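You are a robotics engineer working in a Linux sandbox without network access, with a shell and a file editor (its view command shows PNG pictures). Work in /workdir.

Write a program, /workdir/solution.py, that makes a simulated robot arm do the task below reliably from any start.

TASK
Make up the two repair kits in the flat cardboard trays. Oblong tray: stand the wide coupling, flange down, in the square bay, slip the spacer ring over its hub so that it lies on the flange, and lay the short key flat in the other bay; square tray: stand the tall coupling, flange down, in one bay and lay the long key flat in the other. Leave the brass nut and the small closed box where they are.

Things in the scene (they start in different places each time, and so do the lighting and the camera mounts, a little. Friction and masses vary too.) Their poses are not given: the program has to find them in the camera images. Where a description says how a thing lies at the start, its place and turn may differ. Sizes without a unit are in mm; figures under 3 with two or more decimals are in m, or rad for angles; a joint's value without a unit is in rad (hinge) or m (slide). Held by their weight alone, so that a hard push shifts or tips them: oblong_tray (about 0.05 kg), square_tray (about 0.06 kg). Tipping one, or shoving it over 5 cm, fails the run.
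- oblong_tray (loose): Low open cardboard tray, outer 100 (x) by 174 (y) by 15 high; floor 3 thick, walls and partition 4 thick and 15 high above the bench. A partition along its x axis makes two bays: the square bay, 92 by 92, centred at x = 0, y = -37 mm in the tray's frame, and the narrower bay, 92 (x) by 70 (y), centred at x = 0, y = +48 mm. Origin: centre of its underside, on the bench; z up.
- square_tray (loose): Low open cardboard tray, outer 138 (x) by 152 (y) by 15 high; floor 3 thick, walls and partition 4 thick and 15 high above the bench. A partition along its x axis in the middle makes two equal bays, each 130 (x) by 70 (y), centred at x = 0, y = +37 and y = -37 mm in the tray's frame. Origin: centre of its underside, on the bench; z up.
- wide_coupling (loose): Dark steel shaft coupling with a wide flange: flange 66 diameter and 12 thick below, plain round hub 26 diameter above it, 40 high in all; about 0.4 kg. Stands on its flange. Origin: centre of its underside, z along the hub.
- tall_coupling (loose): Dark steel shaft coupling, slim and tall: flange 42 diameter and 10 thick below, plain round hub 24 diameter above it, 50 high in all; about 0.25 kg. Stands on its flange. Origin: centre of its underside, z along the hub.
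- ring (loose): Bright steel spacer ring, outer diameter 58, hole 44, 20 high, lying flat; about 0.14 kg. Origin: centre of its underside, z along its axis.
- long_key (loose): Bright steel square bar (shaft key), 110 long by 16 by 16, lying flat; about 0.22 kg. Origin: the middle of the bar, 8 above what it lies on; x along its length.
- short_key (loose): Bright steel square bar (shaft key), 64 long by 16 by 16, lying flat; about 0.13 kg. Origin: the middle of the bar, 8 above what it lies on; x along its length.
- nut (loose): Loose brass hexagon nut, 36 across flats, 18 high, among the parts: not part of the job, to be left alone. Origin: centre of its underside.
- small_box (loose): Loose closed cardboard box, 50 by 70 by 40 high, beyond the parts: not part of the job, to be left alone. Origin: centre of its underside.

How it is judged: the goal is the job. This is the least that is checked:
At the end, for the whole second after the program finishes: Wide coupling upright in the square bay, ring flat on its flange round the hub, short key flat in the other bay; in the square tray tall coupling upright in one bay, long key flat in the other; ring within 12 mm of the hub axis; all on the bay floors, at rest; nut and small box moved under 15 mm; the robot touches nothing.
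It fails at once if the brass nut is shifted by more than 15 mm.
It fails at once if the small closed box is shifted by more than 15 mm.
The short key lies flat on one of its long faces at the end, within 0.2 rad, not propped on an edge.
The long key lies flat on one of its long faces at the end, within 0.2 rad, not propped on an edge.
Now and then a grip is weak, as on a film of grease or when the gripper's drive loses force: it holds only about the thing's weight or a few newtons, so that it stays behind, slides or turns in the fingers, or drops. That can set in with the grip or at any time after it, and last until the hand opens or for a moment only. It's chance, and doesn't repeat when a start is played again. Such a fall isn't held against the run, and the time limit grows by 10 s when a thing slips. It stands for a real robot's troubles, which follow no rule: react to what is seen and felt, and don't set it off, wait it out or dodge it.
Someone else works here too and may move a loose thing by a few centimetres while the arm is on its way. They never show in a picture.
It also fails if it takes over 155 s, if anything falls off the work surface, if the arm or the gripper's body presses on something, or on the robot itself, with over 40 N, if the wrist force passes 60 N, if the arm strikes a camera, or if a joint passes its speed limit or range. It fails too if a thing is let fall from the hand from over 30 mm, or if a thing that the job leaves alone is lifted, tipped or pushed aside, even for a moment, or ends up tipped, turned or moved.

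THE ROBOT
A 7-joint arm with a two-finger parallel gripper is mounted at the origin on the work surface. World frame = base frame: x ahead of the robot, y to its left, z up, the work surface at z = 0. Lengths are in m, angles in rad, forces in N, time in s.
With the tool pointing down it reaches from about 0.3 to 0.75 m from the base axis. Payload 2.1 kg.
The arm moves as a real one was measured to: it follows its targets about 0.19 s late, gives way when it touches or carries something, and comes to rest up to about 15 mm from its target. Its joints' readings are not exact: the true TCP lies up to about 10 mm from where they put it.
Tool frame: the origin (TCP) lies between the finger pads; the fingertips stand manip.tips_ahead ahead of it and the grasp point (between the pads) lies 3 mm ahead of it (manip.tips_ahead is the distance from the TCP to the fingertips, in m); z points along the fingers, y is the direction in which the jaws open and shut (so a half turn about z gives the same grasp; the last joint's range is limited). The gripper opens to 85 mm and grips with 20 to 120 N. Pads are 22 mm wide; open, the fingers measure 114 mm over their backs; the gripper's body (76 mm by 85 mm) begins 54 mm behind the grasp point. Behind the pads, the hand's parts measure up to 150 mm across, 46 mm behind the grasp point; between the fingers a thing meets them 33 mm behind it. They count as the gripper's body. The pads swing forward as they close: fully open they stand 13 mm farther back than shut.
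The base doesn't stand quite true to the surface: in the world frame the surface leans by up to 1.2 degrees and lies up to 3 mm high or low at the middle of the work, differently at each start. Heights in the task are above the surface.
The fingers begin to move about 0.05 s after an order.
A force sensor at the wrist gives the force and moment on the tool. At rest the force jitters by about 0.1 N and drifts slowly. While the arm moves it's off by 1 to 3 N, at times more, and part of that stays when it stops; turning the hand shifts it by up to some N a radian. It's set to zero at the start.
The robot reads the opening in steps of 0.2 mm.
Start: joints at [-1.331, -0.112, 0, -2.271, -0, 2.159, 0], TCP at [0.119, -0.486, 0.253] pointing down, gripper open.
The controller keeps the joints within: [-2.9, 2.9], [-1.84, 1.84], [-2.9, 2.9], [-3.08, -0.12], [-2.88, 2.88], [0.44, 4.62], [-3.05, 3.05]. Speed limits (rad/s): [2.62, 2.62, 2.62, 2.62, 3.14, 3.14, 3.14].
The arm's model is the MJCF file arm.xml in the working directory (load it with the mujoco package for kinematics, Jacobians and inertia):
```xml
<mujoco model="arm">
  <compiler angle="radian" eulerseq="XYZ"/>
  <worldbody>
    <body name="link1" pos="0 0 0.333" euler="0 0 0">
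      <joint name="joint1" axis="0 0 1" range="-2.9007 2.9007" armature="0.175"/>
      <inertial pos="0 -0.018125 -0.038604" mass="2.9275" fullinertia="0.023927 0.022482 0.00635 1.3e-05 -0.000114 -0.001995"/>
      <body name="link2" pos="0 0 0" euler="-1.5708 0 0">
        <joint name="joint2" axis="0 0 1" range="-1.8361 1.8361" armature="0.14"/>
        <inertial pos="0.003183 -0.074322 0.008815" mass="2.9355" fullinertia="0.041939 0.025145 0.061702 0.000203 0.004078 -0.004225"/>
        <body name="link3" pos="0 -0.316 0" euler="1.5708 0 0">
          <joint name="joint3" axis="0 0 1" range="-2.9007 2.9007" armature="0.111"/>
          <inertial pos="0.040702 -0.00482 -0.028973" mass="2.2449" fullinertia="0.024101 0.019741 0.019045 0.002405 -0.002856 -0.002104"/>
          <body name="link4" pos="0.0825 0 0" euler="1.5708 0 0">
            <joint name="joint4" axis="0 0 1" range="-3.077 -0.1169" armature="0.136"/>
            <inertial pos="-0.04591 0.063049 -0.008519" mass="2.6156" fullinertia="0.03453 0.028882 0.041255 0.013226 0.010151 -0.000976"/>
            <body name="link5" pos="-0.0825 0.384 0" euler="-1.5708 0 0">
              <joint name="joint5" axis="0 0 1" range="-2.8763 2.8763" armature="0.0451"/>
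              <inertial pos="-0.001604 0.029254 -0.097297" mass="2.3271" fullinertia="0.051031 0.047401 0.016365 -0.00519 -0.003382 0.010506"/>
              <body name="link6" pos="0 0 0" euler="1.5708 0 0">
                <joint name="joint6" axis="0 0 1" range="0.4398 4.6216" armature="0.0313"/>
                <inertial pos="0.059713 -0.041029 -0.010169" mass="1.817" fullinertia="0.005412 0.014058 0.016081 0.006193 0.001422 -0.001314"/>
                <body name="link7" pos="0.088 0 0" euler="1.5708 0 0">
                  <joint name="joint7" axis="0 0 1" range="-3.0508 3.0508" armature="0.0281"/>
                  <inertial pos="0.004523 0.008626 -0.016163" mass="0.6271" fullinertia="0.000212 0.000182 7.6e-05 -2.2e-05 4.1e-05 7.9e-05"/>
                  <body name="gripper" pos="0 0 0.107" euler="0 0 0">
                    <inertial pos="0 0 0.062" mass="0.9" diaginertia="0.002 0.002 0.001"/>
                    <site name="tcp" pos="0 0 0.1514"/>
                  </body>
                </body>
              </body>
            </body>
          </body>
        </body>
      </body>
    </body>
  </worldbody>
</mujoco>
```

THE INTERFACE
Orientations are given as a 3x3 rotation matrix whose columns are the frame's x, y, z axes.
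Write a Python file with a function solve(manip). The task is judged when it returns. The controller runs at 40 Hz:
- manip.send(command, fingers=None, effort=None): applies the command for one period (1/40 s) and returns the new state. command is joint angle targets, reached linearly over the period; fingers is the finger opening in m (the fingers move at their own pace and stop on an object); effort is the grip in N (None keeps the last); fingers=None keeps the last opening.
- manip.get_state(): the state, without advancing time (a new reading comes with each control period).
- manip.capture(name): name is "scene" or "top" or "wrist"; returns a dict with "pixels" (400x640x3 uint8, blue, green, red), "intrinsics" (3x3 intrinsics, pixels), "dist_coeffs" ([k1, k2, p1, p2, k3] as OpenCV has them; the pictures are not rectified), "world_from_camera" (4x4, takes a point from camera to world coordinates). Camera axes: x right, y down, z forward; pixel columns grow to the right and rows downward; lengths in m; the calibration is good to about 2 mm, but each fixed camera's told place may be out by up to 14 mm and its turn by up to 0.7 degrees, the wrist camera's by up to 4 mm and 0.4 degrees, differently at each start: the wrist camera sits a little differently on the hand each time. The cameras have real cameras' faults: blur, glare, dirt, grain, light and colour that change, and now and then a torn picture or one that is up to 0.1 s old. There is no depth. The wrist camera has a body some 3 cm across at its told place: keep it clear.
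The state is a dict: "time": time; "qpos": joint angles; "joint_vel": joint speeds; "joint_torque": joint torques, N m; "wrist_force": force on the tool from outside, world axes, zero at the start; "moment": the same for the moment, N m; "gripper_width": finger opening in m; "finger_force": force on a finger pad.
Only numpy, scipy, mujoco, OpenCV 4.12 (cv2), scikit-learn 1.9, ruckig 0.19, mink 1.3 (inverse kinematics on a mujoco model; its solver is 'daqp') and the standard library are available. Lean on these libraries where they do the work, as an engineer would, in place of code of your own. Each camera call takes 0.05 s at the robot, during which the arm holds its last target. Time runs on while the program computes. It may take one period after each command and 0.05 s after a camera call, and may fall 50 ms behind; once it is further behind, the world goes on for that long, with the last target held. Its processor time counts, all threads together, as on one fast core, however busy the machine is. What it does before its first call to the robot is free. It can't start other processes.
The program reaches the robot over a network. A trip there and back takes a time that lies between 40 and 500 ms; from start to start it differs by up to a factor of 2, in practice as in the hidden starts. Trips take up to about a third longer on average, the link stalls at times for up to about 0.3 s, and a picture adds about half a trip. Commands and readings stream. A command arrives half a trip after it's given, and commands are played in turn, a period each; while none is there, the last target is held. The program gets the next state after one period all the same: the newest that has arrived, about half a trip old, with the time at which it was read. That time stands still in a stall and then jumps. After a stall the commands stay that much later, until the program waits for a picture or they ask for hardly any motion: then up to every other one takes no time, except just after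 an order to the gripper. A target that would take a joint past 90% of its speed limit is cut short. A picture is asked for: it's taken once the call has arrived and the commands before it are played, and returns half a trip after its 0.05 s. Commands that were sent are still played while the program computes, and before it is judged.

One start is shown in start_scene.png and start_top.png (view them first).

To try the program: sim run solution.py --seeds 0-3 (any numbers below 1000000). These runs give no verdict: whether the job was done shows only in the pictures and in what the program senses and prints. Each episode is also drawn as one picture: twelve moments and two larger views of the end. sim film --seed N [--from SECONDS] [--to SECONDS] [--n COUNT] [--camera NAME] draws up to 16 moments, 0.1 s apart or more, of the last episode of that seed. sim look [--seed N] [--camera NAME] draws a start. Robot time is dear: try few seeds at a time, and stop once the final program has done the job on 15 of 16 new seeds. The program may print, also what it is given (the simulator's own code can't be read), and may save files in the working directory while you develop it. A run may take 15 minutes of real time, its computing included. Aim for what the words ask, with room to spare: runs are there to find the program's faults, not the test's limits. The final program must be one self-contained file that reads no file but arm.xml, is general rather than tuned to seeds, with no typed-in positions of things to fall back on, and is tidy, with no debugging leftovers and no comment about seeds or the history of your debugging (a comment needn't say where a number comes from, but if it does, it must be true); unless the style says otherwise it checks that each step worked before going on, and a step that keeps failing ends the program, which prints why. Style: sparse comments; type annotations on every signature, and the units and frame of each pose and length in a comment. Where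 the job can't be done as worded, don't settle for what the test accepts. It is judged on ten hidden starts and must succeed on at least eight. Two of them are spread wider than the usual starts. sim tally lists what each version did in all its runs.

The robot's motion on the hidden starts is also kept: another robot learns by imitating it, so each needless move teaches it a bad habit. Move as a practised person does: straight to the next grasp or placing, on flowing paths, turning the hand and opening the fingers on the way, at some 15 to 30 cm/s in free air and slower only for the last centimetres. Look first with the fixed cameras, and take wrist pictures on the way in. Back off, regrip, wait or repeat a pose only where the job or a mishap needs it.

View /workdir/start_scene.png

View /workdir/start_top.png

```bash
cd /workdir; ls -la; sim --help; sim run --help; sim look --help; sim film --help; nproc; python -V
```

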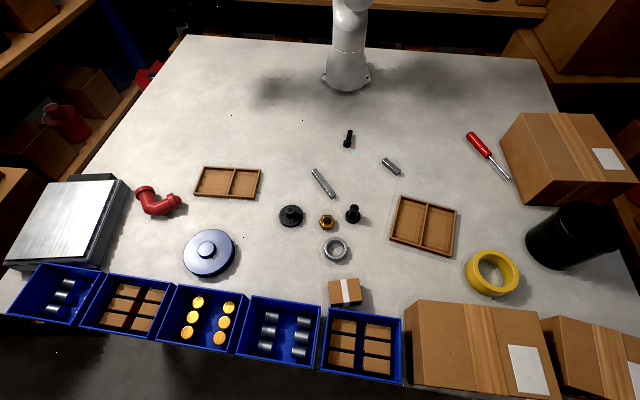

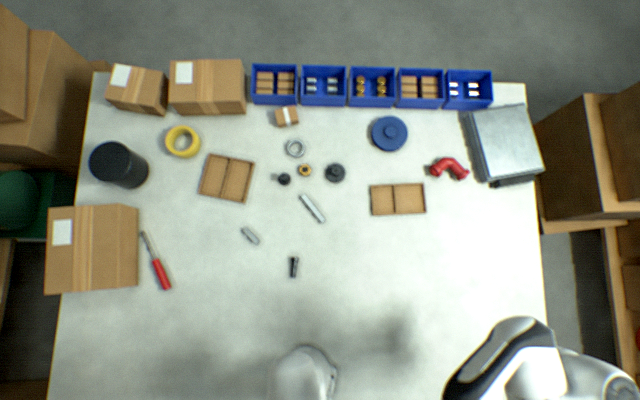

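```text
total 712
drwxr-xr-x  3 agent agent   4096 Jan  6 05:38 .
drwxr-xr-x 23 root  root    4096 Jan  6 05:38 ..
-rw-r--r--  1 agent agent   2518 Jan  1  1970 arm.xml
drwxr-xr-x  2 agent agent   4096 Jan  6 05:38 pics
-rw-r--r--  1 agent agent 298299 Jan  1  1970 start_scene.png
-rw-r--r--  1 agent agent 410300 Jan  1  1970 start_top.png
usage: sim [-h] {run,look,film,tally} ...

positional arguments:
  {run,look,film,tally}

options:
  -h, --help            show this help message and exit
usage: sim run [-h] [--seeds SEEDS] [--film] program

positional arguments:
  program

options:
  -h, --help     show this help message and exit
  --seeds SEEDS
  --film
usage: sim look [-h] [--seed SEED] [--camera CAMERA]

options:
  -h, --help       show this help message and exit
  --seed SEED
  --camera CAMERA
usage: sim film [-h] [--seed SEED] [--from START] [--to STOP] [--n N]
                [--camera CAMERA]

options:
  -h, --help       show this help message and exit
  --seed SEED
  --from START
  --to STOP
  --n N
  --camera CAMERA
4
Python 3.13.15
```

```bash
cd /workdir; ls pics; sim look --seed 1; sim look --seed 2 --camera top; sim look --seed 2 --camera wrist; ls -la pics; sim tally; pip list 2>/dev/null
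```

```text
picture: /workdir/pics/look_1.png
picture: /workdir/pics/look_2.png
picture: /workdir/pics/look_3.png
total 968
drwxr-xr-x 2 agent agent   4096 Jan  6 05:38 .
drwxr-xr-x 3 agent agent   4096 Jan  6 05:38 ..
-rw-r--r-- 1 agent agent 266104 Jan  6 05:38 look_1.png
-rw-r--r-- 1 agent agent 510418 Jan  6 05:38 look_2.png
-rw-r--r-- 1 agent agent 204397 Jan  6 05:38 look_3.png
no runs yet
```

View /workdir/pics/look_1.png

View /workdir/pics/look_2.png

View /workdir/pics/look_3.png

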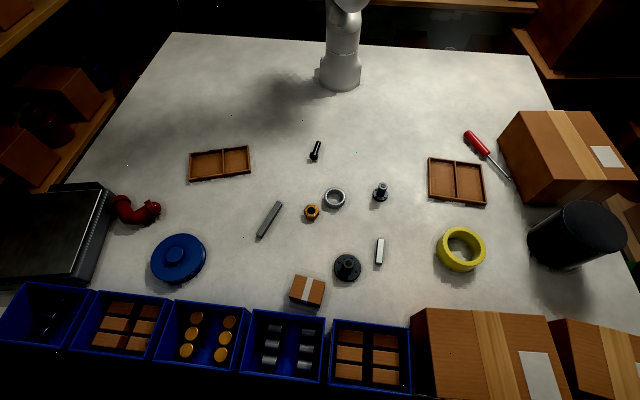

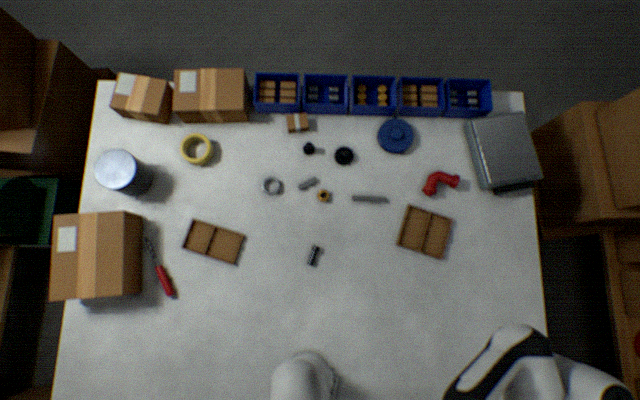

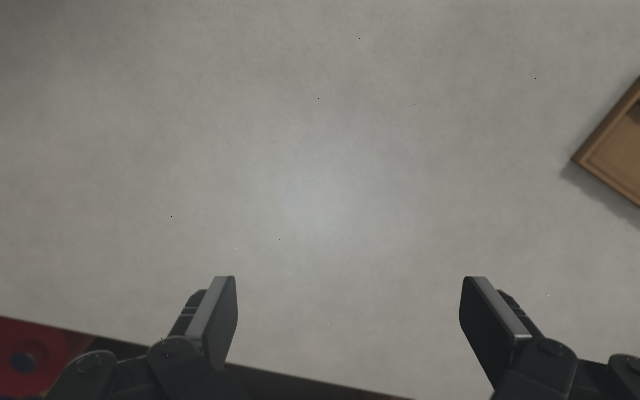

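```bash
cd /workdir; mkdir -p data dev; cat > dev/probe0.py <<'E'
import numpy as np, pickle, time, os, mujoco
def solve(manip):
    np.set_printoptions(precision=4,suppress=True)
    print([a for a in dir(manip) if not a.startswith('_')], manip.tips_ahead)
    s=manip.get_state(); print(s)
    out={}
    for n in ('scene','top','wrist'):
        c=manip.capture(n); out[n]=c
        print(n,{k:v for k,v in c.items() if k!='pixels'}, manip.get_state()['time'])
    m=mujoco.MjModel.from_xml_path('arm.xml'); d=mujoco.MjData(m)
    d.qpos[:]=s['qpos']; mujoco.mj_forward(m,d)
    T=np.eye(4);T[:3,:3]=d.site_xmat[0].reshape(3,3);T[:3,3]=d.site_xpos[0]
    print(T); print(np.linalg.inv(T)@out['wrist']['world_from_camera'])
    print(os.getcwd())
    pickle.dump(out,open('data/p0_%d.pkl'%int(time.time()*10),'wb'))
E
sim run dev/probe0.py --seeds 0-1; ls data pics
```

```text
seed 0: ran (1.82 s)
  peaks (forces smoothed over 0.04 s; joint_speed as a share of its limit): {'wrist_N': 0.07, 'joint_speed': 0.0}
  printed:
    ['IKError', 'capture', 'get_state', 'send', 'tips_ahead'] 0.022
    {'time': 0.0, 'qpos': array([-1.3308, -0.1125,  0.    , -2.27  , -0.    ,  2.1593,  0.    ]), 'joint_vel': array([-0.0013,  0.0002, -0.0011,  0.0004,  0.0006,  0.0015,  0.0007]), 'joint_torque': array([ -0.1114, -26.2046,  -0.1918,  22.7061,   0.6667,   2.3276,
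            -0.0065]), 'wrist_force': array([0., 0., 0.]), 'moment': array([-0.004 , -0.0026, -0.0061]), 'finger_force': 0.0, 'gripper_width': 0.085455}
    scene {'intrinsics': array([[280.5926,   0.    , 319.5   ],
           [  0.    , 280.5926, 199.5   ],
           [  0.    ,   0.    ,   1.    ]]), 'dist_coeffs': array([ 0.003 , -0.0001,  0.    ,  0.    ,  0.    ]), 'world_from_camera': array([[-0.1916,  0.846 , -0.4976,  0.9274],
           [ 0.9812,  0.1768, -0.0772,  0.0368],
           [ 0.0226, -0.503 , -0.864 ,  0.7072],
           [ 0.    ,  0.    ,  0.    ,  1.    ]])} 0.1333
    top {'intrinsics': array([[366.35,   0.  , 321.98],
           [  0.  , 366.46, 193.03],
           [  0.  ,   0.  ,   1.  ]]), 'dist_coeffs': array([-0.0326,  0.0369, -0.0002, -0.0002, -0.0128]), 'world_from_camera': array([[-0.013 , -0.9811,  0.1928,  0.3436],
           [-0.9999,  0.0147,  0.0073, -0.046 ],
           [-0.01  , -0.1927, -0.9812,  1.1654],
           [ 0.    ,  0.    ,  0.    ,  1.    ]])} 0.3083
    wrist {'intrinsics': array([[393.61,   0.  , 320.67],
           [  0.  , 392.56, 195.34],
           [  0.  ,   0.  ,   1.  ]]), 'dist_coeffs': array([-0.0514,  0.0533, -0.0005,  0.0001, -0.0171]), 'world_from_camera': array([[ 0.9713,  0.2261,  0.0743,  0.0892],
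           [ 0.238 , -0.9226, -0.3036, -0.4117],
           [-0.0001,  0.3126, -0.9499,  0.3738],
           [ 0.    ,  0.    ,  0.    ,  1.    ]])} 0.4833
    [[ 0.2377 -0.9713  0.0004  0.119 ]
     [-0.9713 -0.2377 -0.0018 -0.4861]
     [ 0.0019 -0.     -1.      0.2542]
     [ 0.      0.      0.      1.    ]]
    [[-0.0003  0.9505  0.3108 -0.0792]
     [-1.     -0.0003  0.      0.0112]
     [ 0.0001 -0.3108  0.9505 -0.1198]
     [ 0.      0.      0.      1.    ]]
    /workdir
seed 1: ran (1.71 s)
  peaks (forces smoothed over 0.04 s; joint_speed as a share of its limit): {'wrist_N': 0.07, 'joint_speed': 0.0}
  printed:
    ['IKError', 'capture', 'get_state', 'send', 'tips_ahead'] 0.022
    {'time': 0.0, 'qpos': array([-1.331 , -0.1125,  0.    , -2.27  ,  0.    ,  2.1593, -0.    ]), 'joint_vel': array([-0.0012,  0.0005,  0.0012,  0.0014,  0.0009,  0.0005, -0.0009]), 'joint_torque': array([  0.4272, -26.3925,   0.3966,  22.6535,   0.6847,   2.3164,
            -0.01  ]), 'wrist_force': array([0., 0., 0.]), 'moment': array([ 0.006 , -0.0137,  0.004 ]), 'finger_force': 0.0, 'gripper_width': 0.085455}
    scene {'intrinsics': array([[280.5926,   0.    , 319.5   ],
           [  0.    , 280.5926, 199.5   ],
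           [  0.    ,   0.    ,   1.    ]]), 'dist_coeffs': array([ 0.003 , -0.0001,  0.    ,  0.    ,  0.    ]), 'world_from_camera': array([[-0.1146,  0.8408, -0.5291,  0.9442],
           [ 0.9934,  0.1023, -0.0524,  0.0263],
           [ 0.0101, -0.5316, -0.8469,  0.6513],
           [ 0.    ,  0.    ,  0.    ,  1.    ]])} 0.1167
    top {'intrinsics': array([[366.35,   0.  , 321.98],
           [  0.  , 366.46, 193.03],
           [  0.  ,   0.  ,   1.  ]]), 'dist_coeffs': array([-0.0326,  0.0369, -0.0002, -0.0002, -0.0128]), 'world_from_camera': array([[-0.0413, -0.9818,  0.1856,  0.3353],
           [-0.9991,  0.0429,  0.0048, -0.0181],
           [-0.0127, -0.1853, -0.9826,  1.1811],
           [ 0.    ,  0.    ,  0.    ,  1.    ]])} 0.25
    wrist {'intrinsics': array([[393.61,   0.  , 320.67],
           [  0.  , 392.56, 195.34],
           [  0.  ,   0.  ,   1.  ]]), 'dist_coeffs': array([-0.0514,  0.0533, -0.0005,  0.0001, -0.0171]), 'world_from_camera': array([[ 0.9713,  0.226 ,  0.0742,  0.0891],
           [ 0.2378, -0.9226, -0.3037, -0.4117],
           [-0.0001,  0.3126, -0.9499,  0.3738],
           [ 0.    ,  0.    ,  0.    ,  1.    ]])} 0.3833
    [[ 0.2375 -0.9714  0.0005  0.1189]
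     [-0.9714 -0.2375 -0.0018 -0.4861]
     [ 0.0019 -0.     -1.      0.2542]
     [ 0.      0.      0.      1.    ]]
    [[-0.0003  0.9505  0.3108 -0.0792]
     [-1.     -0.0003  0.      0.0112]
     [ 0.0001 -0.3108  0.9505 -0.1198]
     [ 0.      0.      0.      1.    ]]
    /workdir
2 run
data:
p0_17992139472.pkl
p0_17992139480.pkl

pics:
look_1.png
look_2.png
look_3.png
```

```bash
cd /workdir; cat > dev/probe1.py <<'E'
import numpy as np, pickle, time, mujoco, mink
m=mujoco.MjModel.from_xml_path('arm.xml')
cfg=mink.Configuration(m)
task=mink.FrameTask('tcp','site',1.0,0.5,lm_damping=1e-3)
post=mink.PostureTask(m,[0,0,0.05,0,0,0,0])
post.set_target(np.zeros(7))
def R(y): c,s=np.cos(y),np.sin(y); return np.array([[c,s,0],[s,-c,0],[0,0,-1.]])
def ik(p):
    task.set_target(mink.SE3.from_rotation_and_translation(mink.SO3.from_matrix(R(p[3])),p[:3]))
    for i in range(3):
        cfg.integrate_inplace(mink.solve_ik(cfg,[task,post],1.0,'daqp',1e-6),1.0)
    return cfg.q.copy()
def solve(manip):
    s=manip.get_state(); cfg.update(s['qpos'])
    T=cfg.get_transform_frame_to_world('tcp','site').as_matrix()
    st={'p':np.r_[T[:3,3],np.arctan2(T[1,0],T[0,0])],'w':0.085}
    log=[];pics=[]
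    def cap(n):
        t0=manip.get_state()['time'];c=manip.capture(n);c['name']=n;c['t0']=t0;c['state']=manip.get_state();c['i']=len(log);pics.append(c)
    def go(p,v=0.22,w=None,hold=0):
        p=np.array(p,float);a=st['p'];n=int(40*max(0.7,np.linalg.norm(p[:3]-a[:3])/v*1.3,abs(p[3]-a[3])*1.2))
        for i in range(1,n+1+hold):
            u=min(1,i/n);u=u**3*(10-15*u+6*u*u);x=a+(p-a)*u
            q=ik(x);s=manip.send(q,w);log.append((x,q,s))
        st['p']=p
    for n in('scene','top','scene','top','wrist'):cap(n)
    go([0.45,-0.25,0.14,-0.3],hold=10);cap('wrist')
    go([0.48,0.0,0.2,0],hold=0);cap('wrist');cap('wrist')
    go([0.5,-0.05,0.1,0.6],w=0.05,hold=30);cap('wrist')
    go([0.58,0.04,0.1,-0.6],hold=20,w=0.03);cap('wrist')
    go([0.47,0.07,0.1,0.2],hold=20,w=0.0);cap('wrist')
    go([0.48,0.27,0.12,0.3],hold=20,w=0.085);cap('wrist')
    go([0.485,0.275,0.08,0.3],hold=30);cap('wrist')
    pickle.dump((log,pics),open('data/p1_%d.pkl'%int(time.time()*10),'wb'))
E
sim run dev/probe1.py --seeds 0-3; ls data pics
```

```text
seed 0: ran (15.83 s)
  peaks (forces smoothed over 0.04 s; joint_speed as a share of its limit): {'wrist_N': 1.91, 'joint_speed': 0.55}
seed 1: ran (15.3 s)
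  peaks (forces smoothed over 0.04 s; joint_speed as a share of its limit): {'wrist_N': 1.82, 'joint_speed': 0.55}
seed 2: ran (15.58 s)
  peaks (forces smoothed over 0.04 s; joint_speed as a share of its limit): {'wrist_N': 1.84, 'joint_speed': 0.55}
seed 3: ran (16.08 s)
  peaks (forces smoothed over 0.04 s; joint_speed as a share of its limit): {'wrist_N': 1.86, 'joint_speed': 0.55}; upsets: ['wide_coupling was moved 25 mm at 5.1 s']
seed 0 drawn, picture: /workdir/pics/film_6_0.png
seed 1 drawn, picture: /workdir/pics/film_6_1.png
seed 2 drawn, picture: /workdir/pics/film_6_2.png
seed 3 drawn, picture: /workdir/pics/film_6_3.png
4 run
data:
p0_17992139472.pkl
p0_17992139480.pkl
p1_17992140503.pkl
p1_17992140504.pkl
p1_17992140513.pkl

pics:
film_6_0.png
film_6_1.png
film_6_2.png
film_6_3.png
look_1.png
look_2.png
look_3.png
```

```bash
cd /workdir; cat > dev/v1.py <<'E'
import pickle,glob,cv2,numpy as np
np.set_printoptions(precision=1,suppress=True,linewidth=200)
for k,f in enumerate(sorted(glob.glob('data/p1_*'))):
    log,pics=pickle.load(open(f,'rb'))
    w=[p['pixels'] for p in pics if p['name']=='wrist'][1:]
    w=[w[i] for i in (0,1,3,4,5,7)]
    cv2.imwrite(f'pics/w{k}.png',np.vstack([np.hstack(w[i:i+2]) for i in (0,2,4)]))
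    print([round(p['state']['time']-p['t0'],2) for p in pics])
E
python dev/v1.py; python -c "import matplotlib"
```

View /workdir/pics/w0.png

View /workdir/pics/w1.png

View /workdir/pics/w2.png

View /workdir/pics/film_6_3.png

```text
[0.12, 0.13, 0.13, 0.13, 0.14, 0.14, 0.14, 0.13, 0.14, 0.14, 0.14, 0.13, 0.14]
[0.12, 0.16, 0.15, 0.16, 0.16, 0.17, 0.17, 0.15, 0.16, 0.17, 0.17, 0.16, 0.17]
[0.15, 0.18, 0.18, 0.19, 0.18, 0.19, 0.2, 0.19, 0.28, 0.18, 0.18, 0.21, 0.2]
Traceback (most recent call last):
  File "<string>", line 1, in <module>
    import matplotlib
ModuleNotFoundError: No module named 'matplotlib'
```

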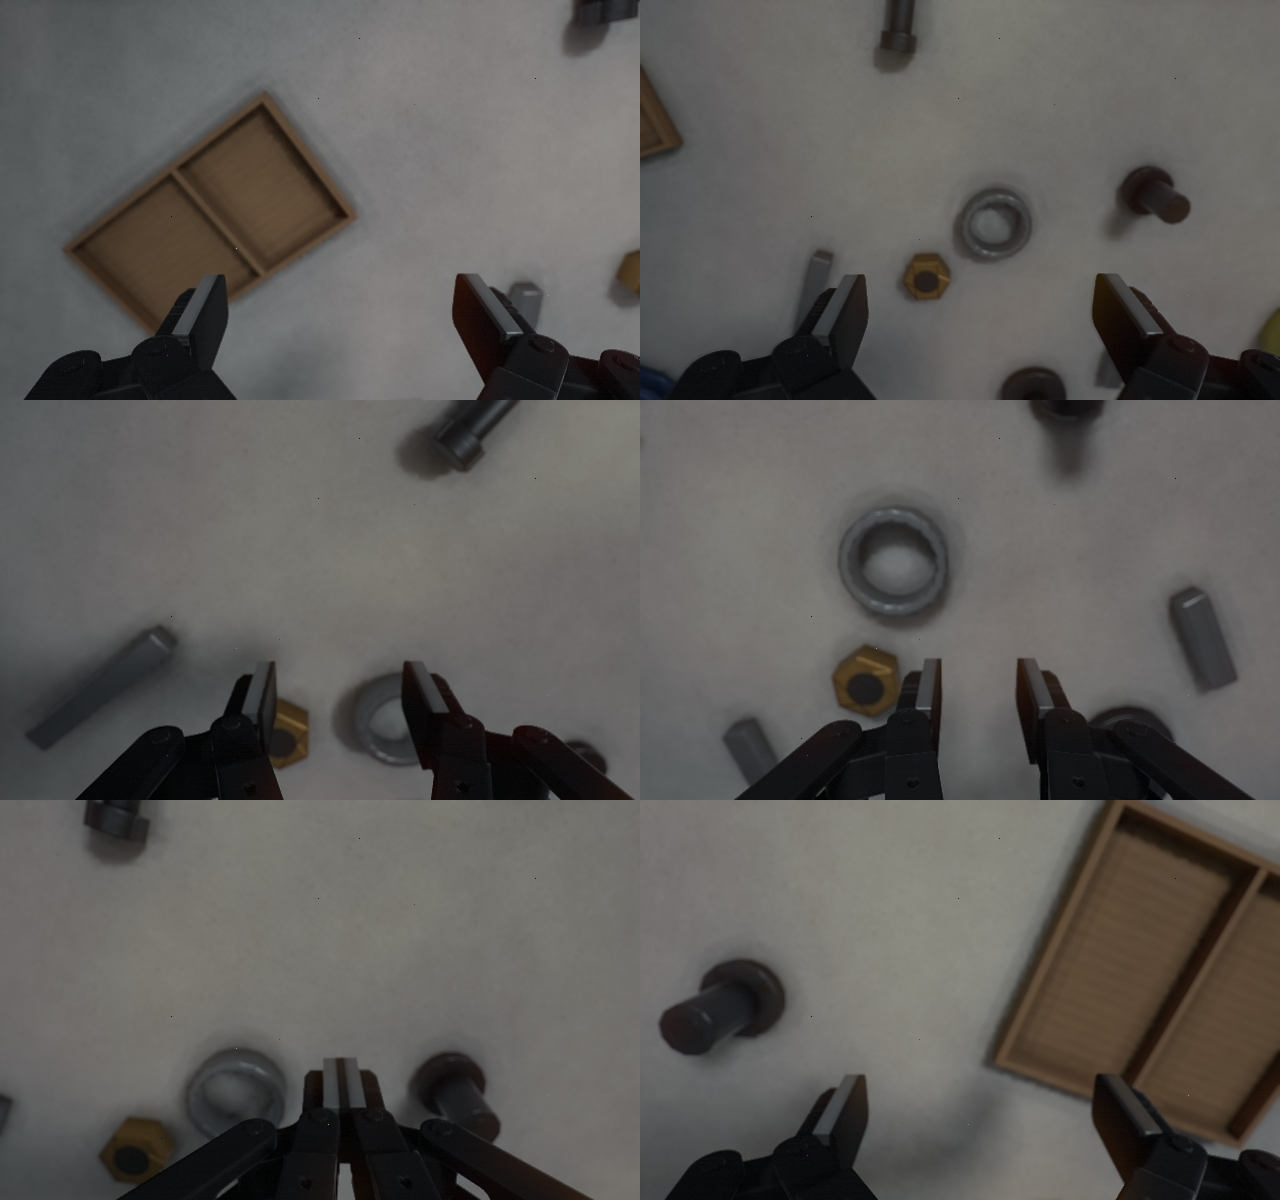

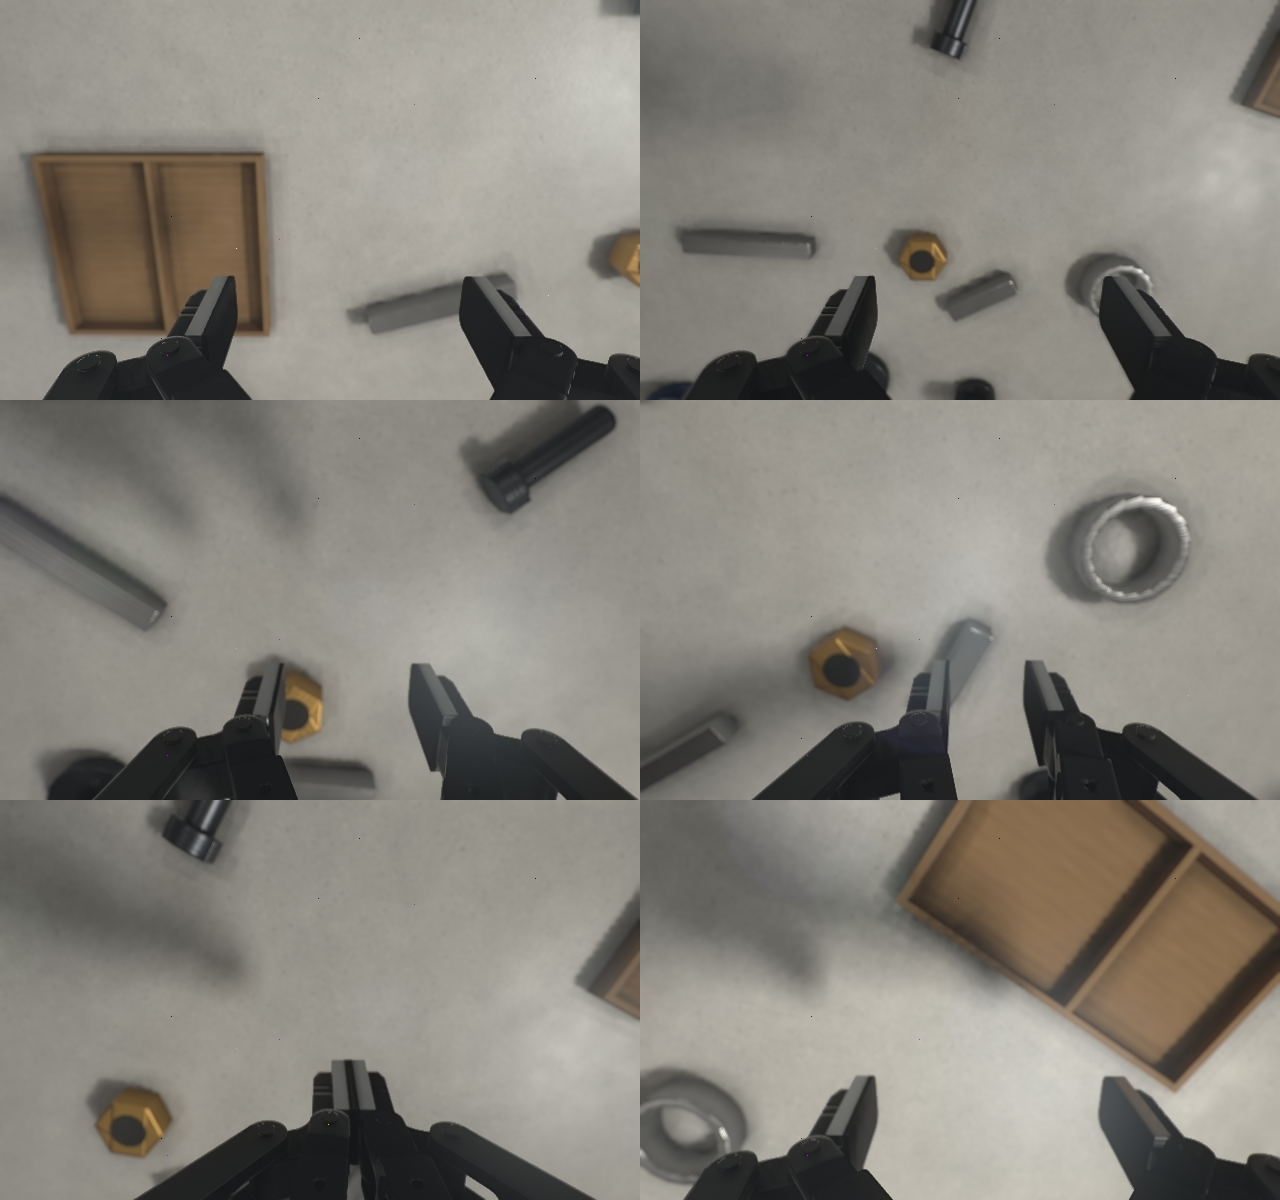

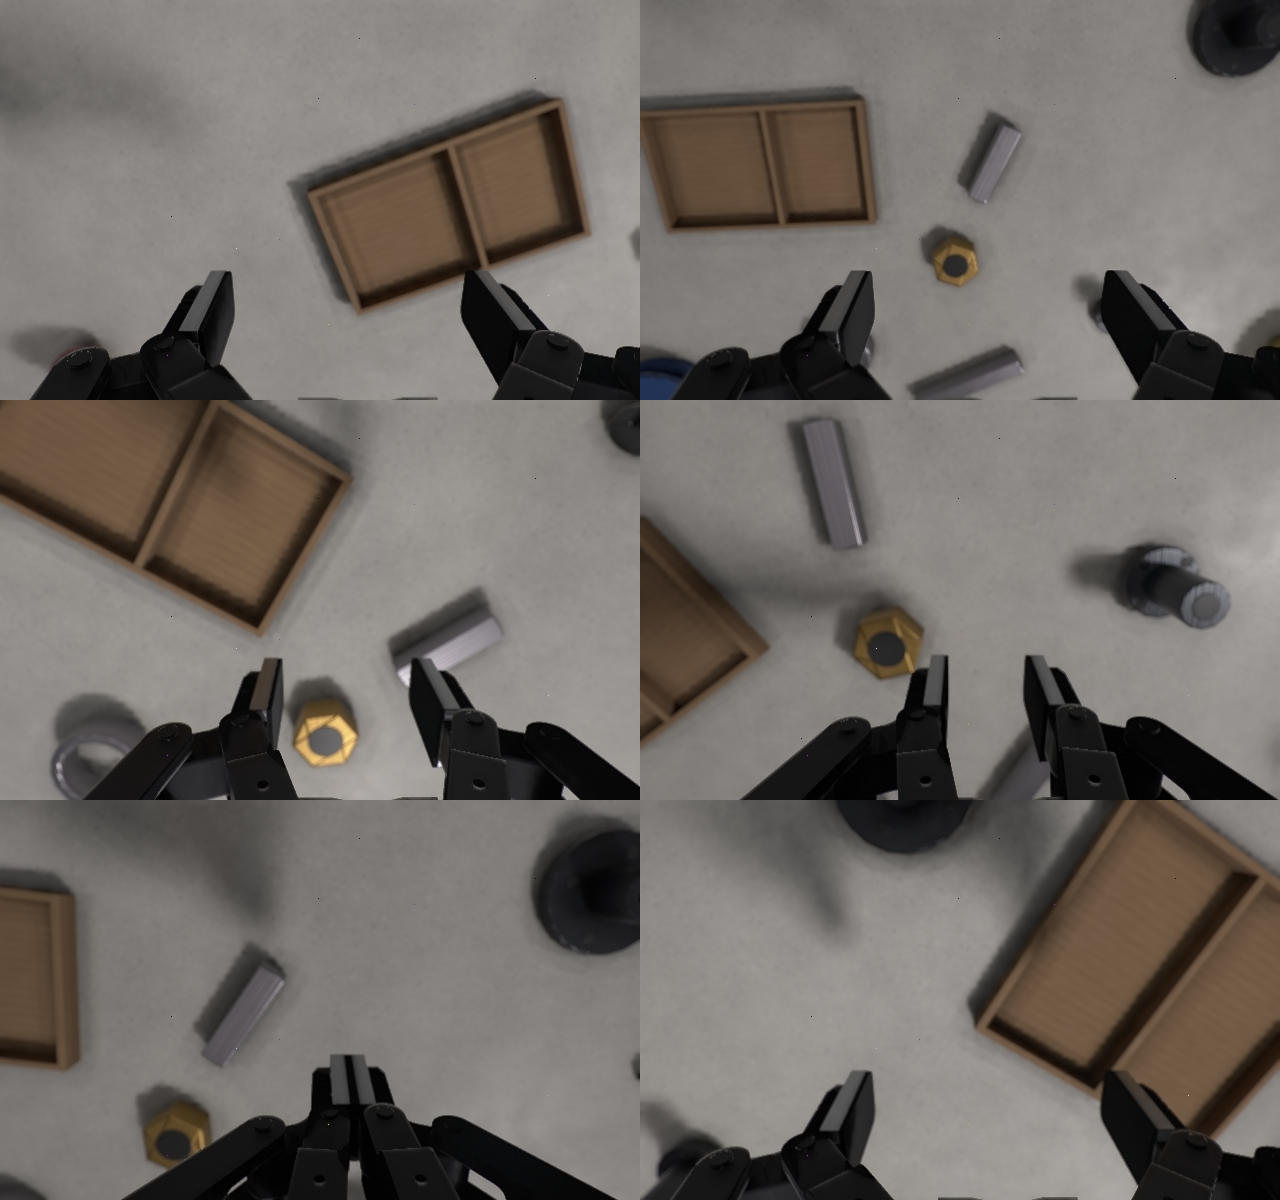

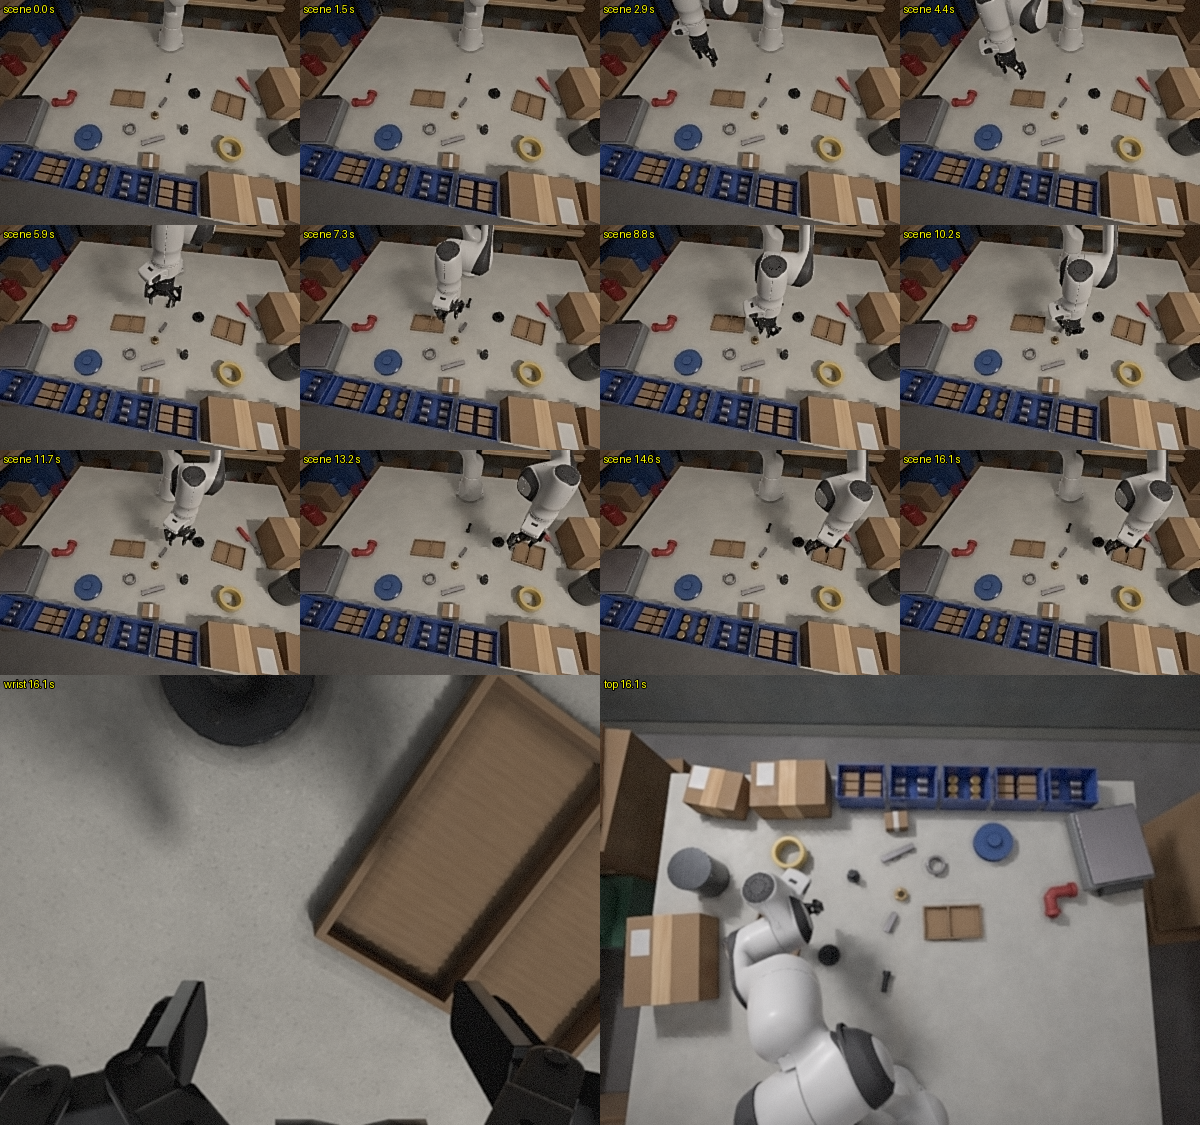

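```bash
cd /workdir; cat > dev/plot.py <<'E'
import cv2,numpy as np
COL=[(200,0,0),(0,140,0),(0,0,220),(0,150,200),(160,0,160),(90,90,90),(200,160,0)]
def panel(series,title,W=1400,H=170):
    im=np.full((H,W,3),255,np.uint8)
    t0=min(np.min(t) for t,y in series);t1=max(np.max(t) for t,y in series)
    lo=min(np.min(y) for t,y in series);hi=max(np.max(y) for t,y in series)+1e-9
    X=lambda t:60+(t-t0)/(t1-t0)*(W-70);Y=lambda y:H-12-(y-lo)/(hi-lo)*(H-24)
    for s in range(int(t0)+1,int(t1)+1):
        cv2.line(im,(int(X(s)),0),(int(X(s)),H),(230,230,230));cv2.putText(im,str(s),(int(X(s)),H-2),0,0.3,(0,0,0))
    if lo<0<hi:cv2.line(im,(60,int(Y(0))),(W,int(Y(0))),(180,180,180))
    for k,(t,y) in enumerate(series):cv2.polylines(im,[np.c_[X(np.array(t)),Y(np.array(y))].astype(np.int32)],False,COL[k%7],1,cv2.LINE_AA)
    for txt,p in((f'{hi:.3g}',(0,14)),(f'{lo:.3g}',(0,H-10)),(title,(0,H//2))):cv2.putText(im,txt,p,0,0.4,(0,0,0))
    cv2.line(im,(0,H-1),(W,H-1),(0,0,0))
    return im
E
cat > dev/d1.py <<'E'
import pickle,glob,cv2,numpy as np,mujoco,sys
sys.path.insert(0,'dev');from plot import *
np.set_printoptions(precision=2,suppress=True,linewidth=200)
m=mujoco.MjModel.from_xml_path('arm.xml'); d=mujoco.MjData(m)
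def fk(q): d.qpos[:]=q;mujoco.mj_kinematics(m,d);return d.site_xpos[0].copy()
for k,f in enumerate(sorted(glob.glob('data/p1_*'))):
    log,pics=pickle.load(open(f,'rb'))
    for p in pics[5:]:
        i=p['i']-1;print(k,i,(fk(p['state']['qpos'])-log[i][0][:3])*1e3,(p['state']['qpos']-log[i][1])*1e3, p['state']['gripper_width'])
    if k==0:
        t=np.array([l[2]['time'] for l in log]);Q=np.array([l[1] for l in log]);q=np.array([l[2]['qpos'] for l in log])
        P=[panel([(t,Q[:,j]-q[:,j]),(t,np.gradient(Q[:,j])*40*0.2)],f'e{j+1}',H=140) for j in range(7)]
        F=np.array([l[2]['wrist_force'] for l in log])
        P.append(panel([(t,F[:,j]) for j in range(3)],'F'))
        P.append(panel([(t,[l[2]['gripper_width'] for l in log])],'w',H=100))
        cv2.imwrite('pics/d.png',np.vstack(P))
        print(np.diff(t)[:60]*1e3)
E
python dev/d1.py
```

View /workdir/pics/d.png

```text
0 108 [-2.29  3.73  2.83] [ -6.93 -10.95  10.8   -3.47   0.01 -16.16  15.68] 0.085455
0 169 [ 7.91  0.79 -3.15] [ -9.    18.69  10.87   8.39   0.01  25.59 -11.2 ] 0.085455
0 169 [ 7.85  0.55 -3.15] [ -8.5   18.66   9.86   8.4    0.01  25.34 -11.19] 0.085455
0 227 [-0.15 -0.79 -0.59] [ 4.74  3.48 -5.96  4.78  0.01 -6.95 12.26] 0.050007
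0 304 [ 1.18 -1.02  1.51] [ -2.13  -9.1    0.22 -15.5    0.    26.33 -16.52] 0.029962000000000003
0 362 [ 4.62  0.57 -1.  ] [ -0.68  19.82   0.41  29.45   0.01 -25.41  13.32] 0.0
0 429 [ 1.63 -0.06  1.17] [ -4.39  -8.36   2.68 -14.86   0.01  27.43 -13.47] 0.085033
0 487 [-1.19 -3.79  2.52] [ -7.82  -8.52   2.68  -2.6    0.01 -14.24 -16.9 ] 0.085033
[25.  25.  25.  25.  25.  25.  25.  25.  25.  25.  16.7 33.3 25.  25.  25.  25.  25.  25.  25.  25.  25.  25.  25.  25.  25.  16.7 33.3 25.  25.  25.  16.7 33.3 25.  25.  25.  25.  25.  16.7 33.3
 16.7 33.3 16.7 33.3 16.7 33.3 25.  25.  25.  25.  25.  25.  25.  25.  25.  25.  25.  25.  25.  25.  25. ]
1 108 [-2.27  3.74  2.84] [ -6.86 -10.96  10.75  -3.45   0.01 -16.18  15.67] 0.085455
1 169 [ 7.91  0.87 -3.15] [ -8.78  18.71  10.82   8.4    0.01  25.59 -11.2 ] 0.085455
1 169 [ 7.85  0.35 -3.17] [ -8.48  18.7    9.43   8.4    0.01  25.35 -11.2 ] 0.085455
1 227 [-0.14 -0.79 -0.57] [ 4.77  3.45 -6.    4.8   0.01 -6.98 12.25] 0.050007
1 304 [ 1.19 -1.02  1.53] [ -2.14  -9.11   0.23 -15.46   0.01  26.28 -16.5 ] 0.029962000000000003
1 362 [ 4.62  0.56 -1.02] [ -0.69  19.84   0.41  29.41   0.01 -25.34  13.28] 0.0
1 429 [ 1.64 -0.06  1.2 ] [ -4.39  -8.38   2.67 -14.81   0.01  27.37 -13.48] 0.085033
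1 487 [-1.18 -3.79  2.54] [ -7.81  -8.52   2.67  -2.56   0.02 -14.27 -16.89] 0.085033
2 108 [-2.26  3.74  2.86] [ -6.83 -10.98  10.74  -3.42   0.02 -16.19  15.66] 0.085455
2 169 [ 7.9   0.94 -3.17] [ -8.64  18.72  10.82   8.38   0.02  25.59 -11.2 ] 0.085455
2 169 [ 7.83 -0.01 -3.19] [ -8.47  18.72   8.66   8.38   0.    25.33 -11.2 ] 0.085455
2 227 [-0.15 -0.78 -0.54] [ 4.77  3.37 -5.97  4.78  0.02 -7.06 12.23] 0.050007
2 304 [ 1.2  -1.03  1.54] [ -2.15  -9.12   0.23 -15.43   0.01  26.25 -16.49] 0.029962000000000003
2 362 [ 4.61  0.57 -1.02] [ -0.69  19.84   0.42  29.39   0.02 -25.31  13.29] 0.0
2 429 [ 1.64 -0.03  1.21] [ -4.35  -8.38   2.68 -14.78   0.01  27.33 -13.46] 0.085033
2 487 [-1.19 -3.76  2.54] [ -7.77  -8.52   2.68  -2.54   0.02 -14.29 -16.88] 0.085033
```

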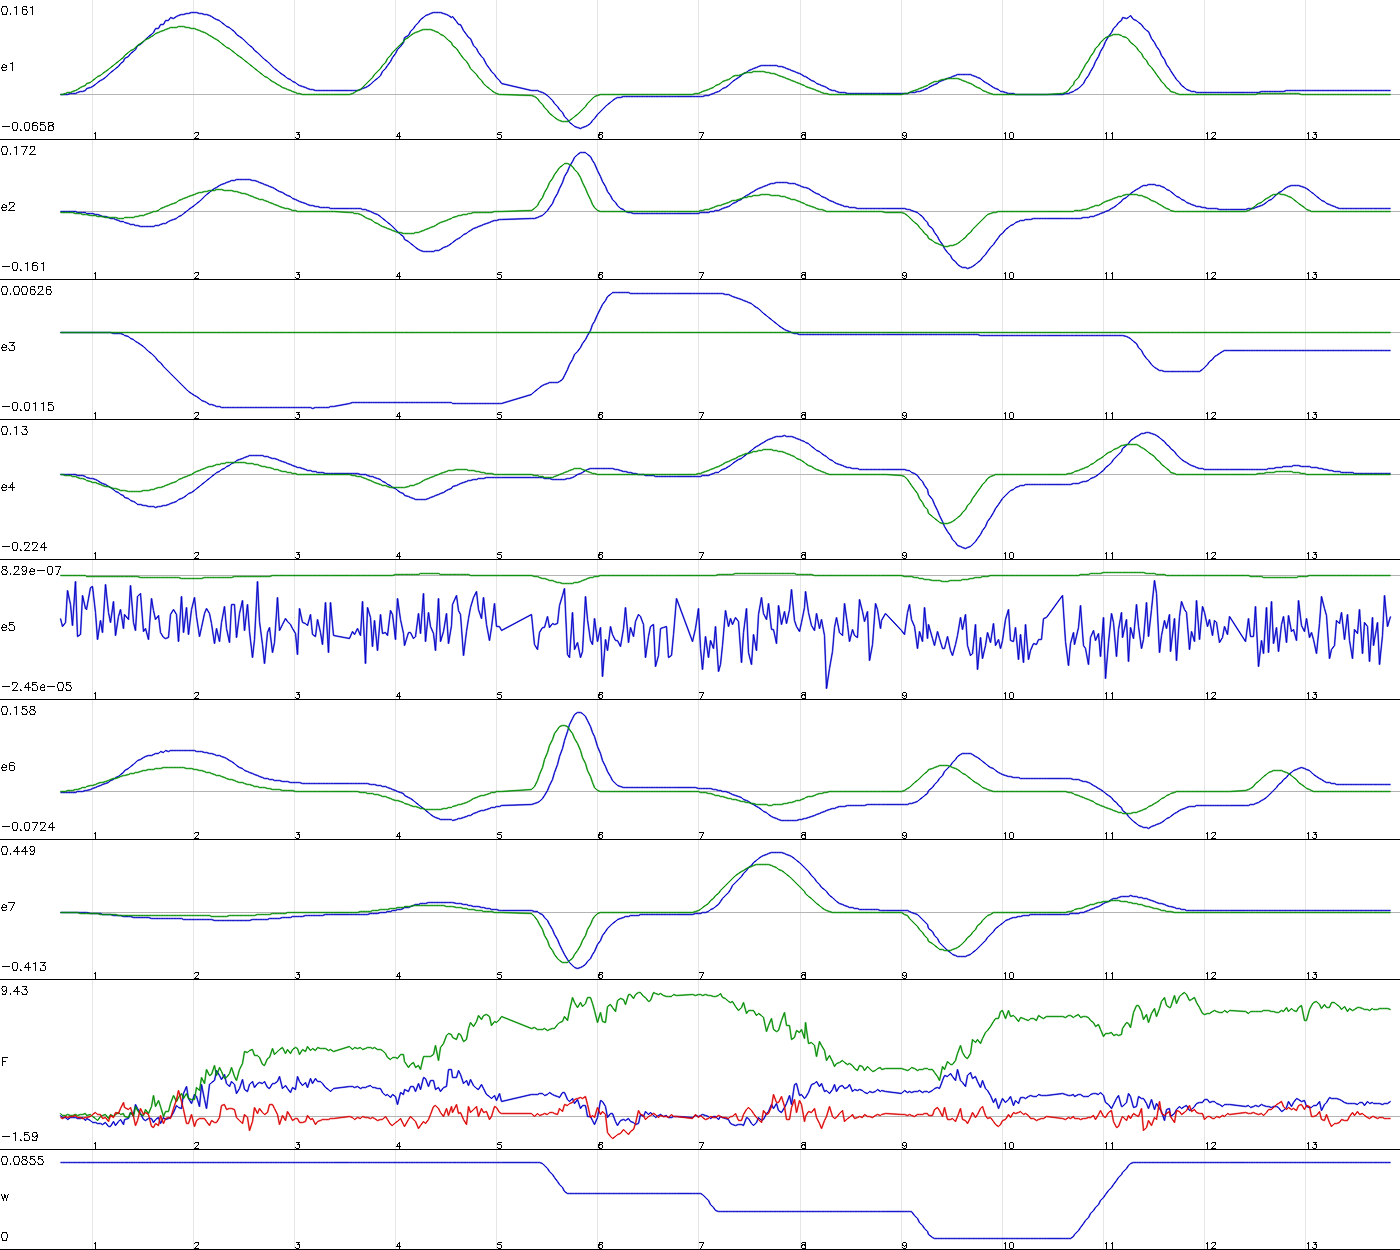

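```bash
cd /workdir; cat > dev/d2.py <<'E'
import pickle,glob,cv2,numpy as np,mujoco,sys
from scipy.optimize import least_squares
from scipy.signal import savgol_filter
sys.path.insert(0,'dev');from plot import *
np.set_printoptions(precision=3,suppress=True,linewidth=200)
m=mujoco.MjModel.from_xml_path('arm.xml'); d=mujoco.MjData(m)
f=sorted(glob.glob('data/p1_*'))[0]
log,pics=pickle.load(open(f,'rb'))
t=np.array([l[2]['time'] for l in log]);Q=np.array([l[1] for l in log]);q=np.array([l[2]['qpos'] for l in log])
v=np.array([l[2]['joint_vel'] for l in log]);tau=np.array([l[2]['joint_torque'] for l in log])
a=np.gradient(savgol_filter(v,7,2,axis=0),axis=0)*40
G=[];J=[];MA=[]
for i in range(len(t)):
    d.qpos[:]=q[i];d.qvel[:]=0;mujoco.mj_forward(m,d);g=d.qfrc_bias.copy();G.append(g)
    jp=np.zeros((3,7));jr=jp.copy();mujoco.mj_jac(m,d,jp,jr,d.xpos[-1],m.nbody-1);J.append(np.vstack([jp,jr]))
    d.qvel[:]=v[i];d.qacc[:]=a[i];mujoco.mj_inverse(m,d);MA.append(d.qfrc_inverse-g)
G=np.array(G);J=np.array(J);MA=np.array(MA)
u=tau-G
cv2.imwrite('pics/d.png',np.vstack([panel([(t,u[:,j]),(t,u[:,j]-MA[:,j]),(t,v[:,j])],f'u{j+1}') for j in range(7)]))
E
python dev/d2.py
```

View /workdir/pics/d.png

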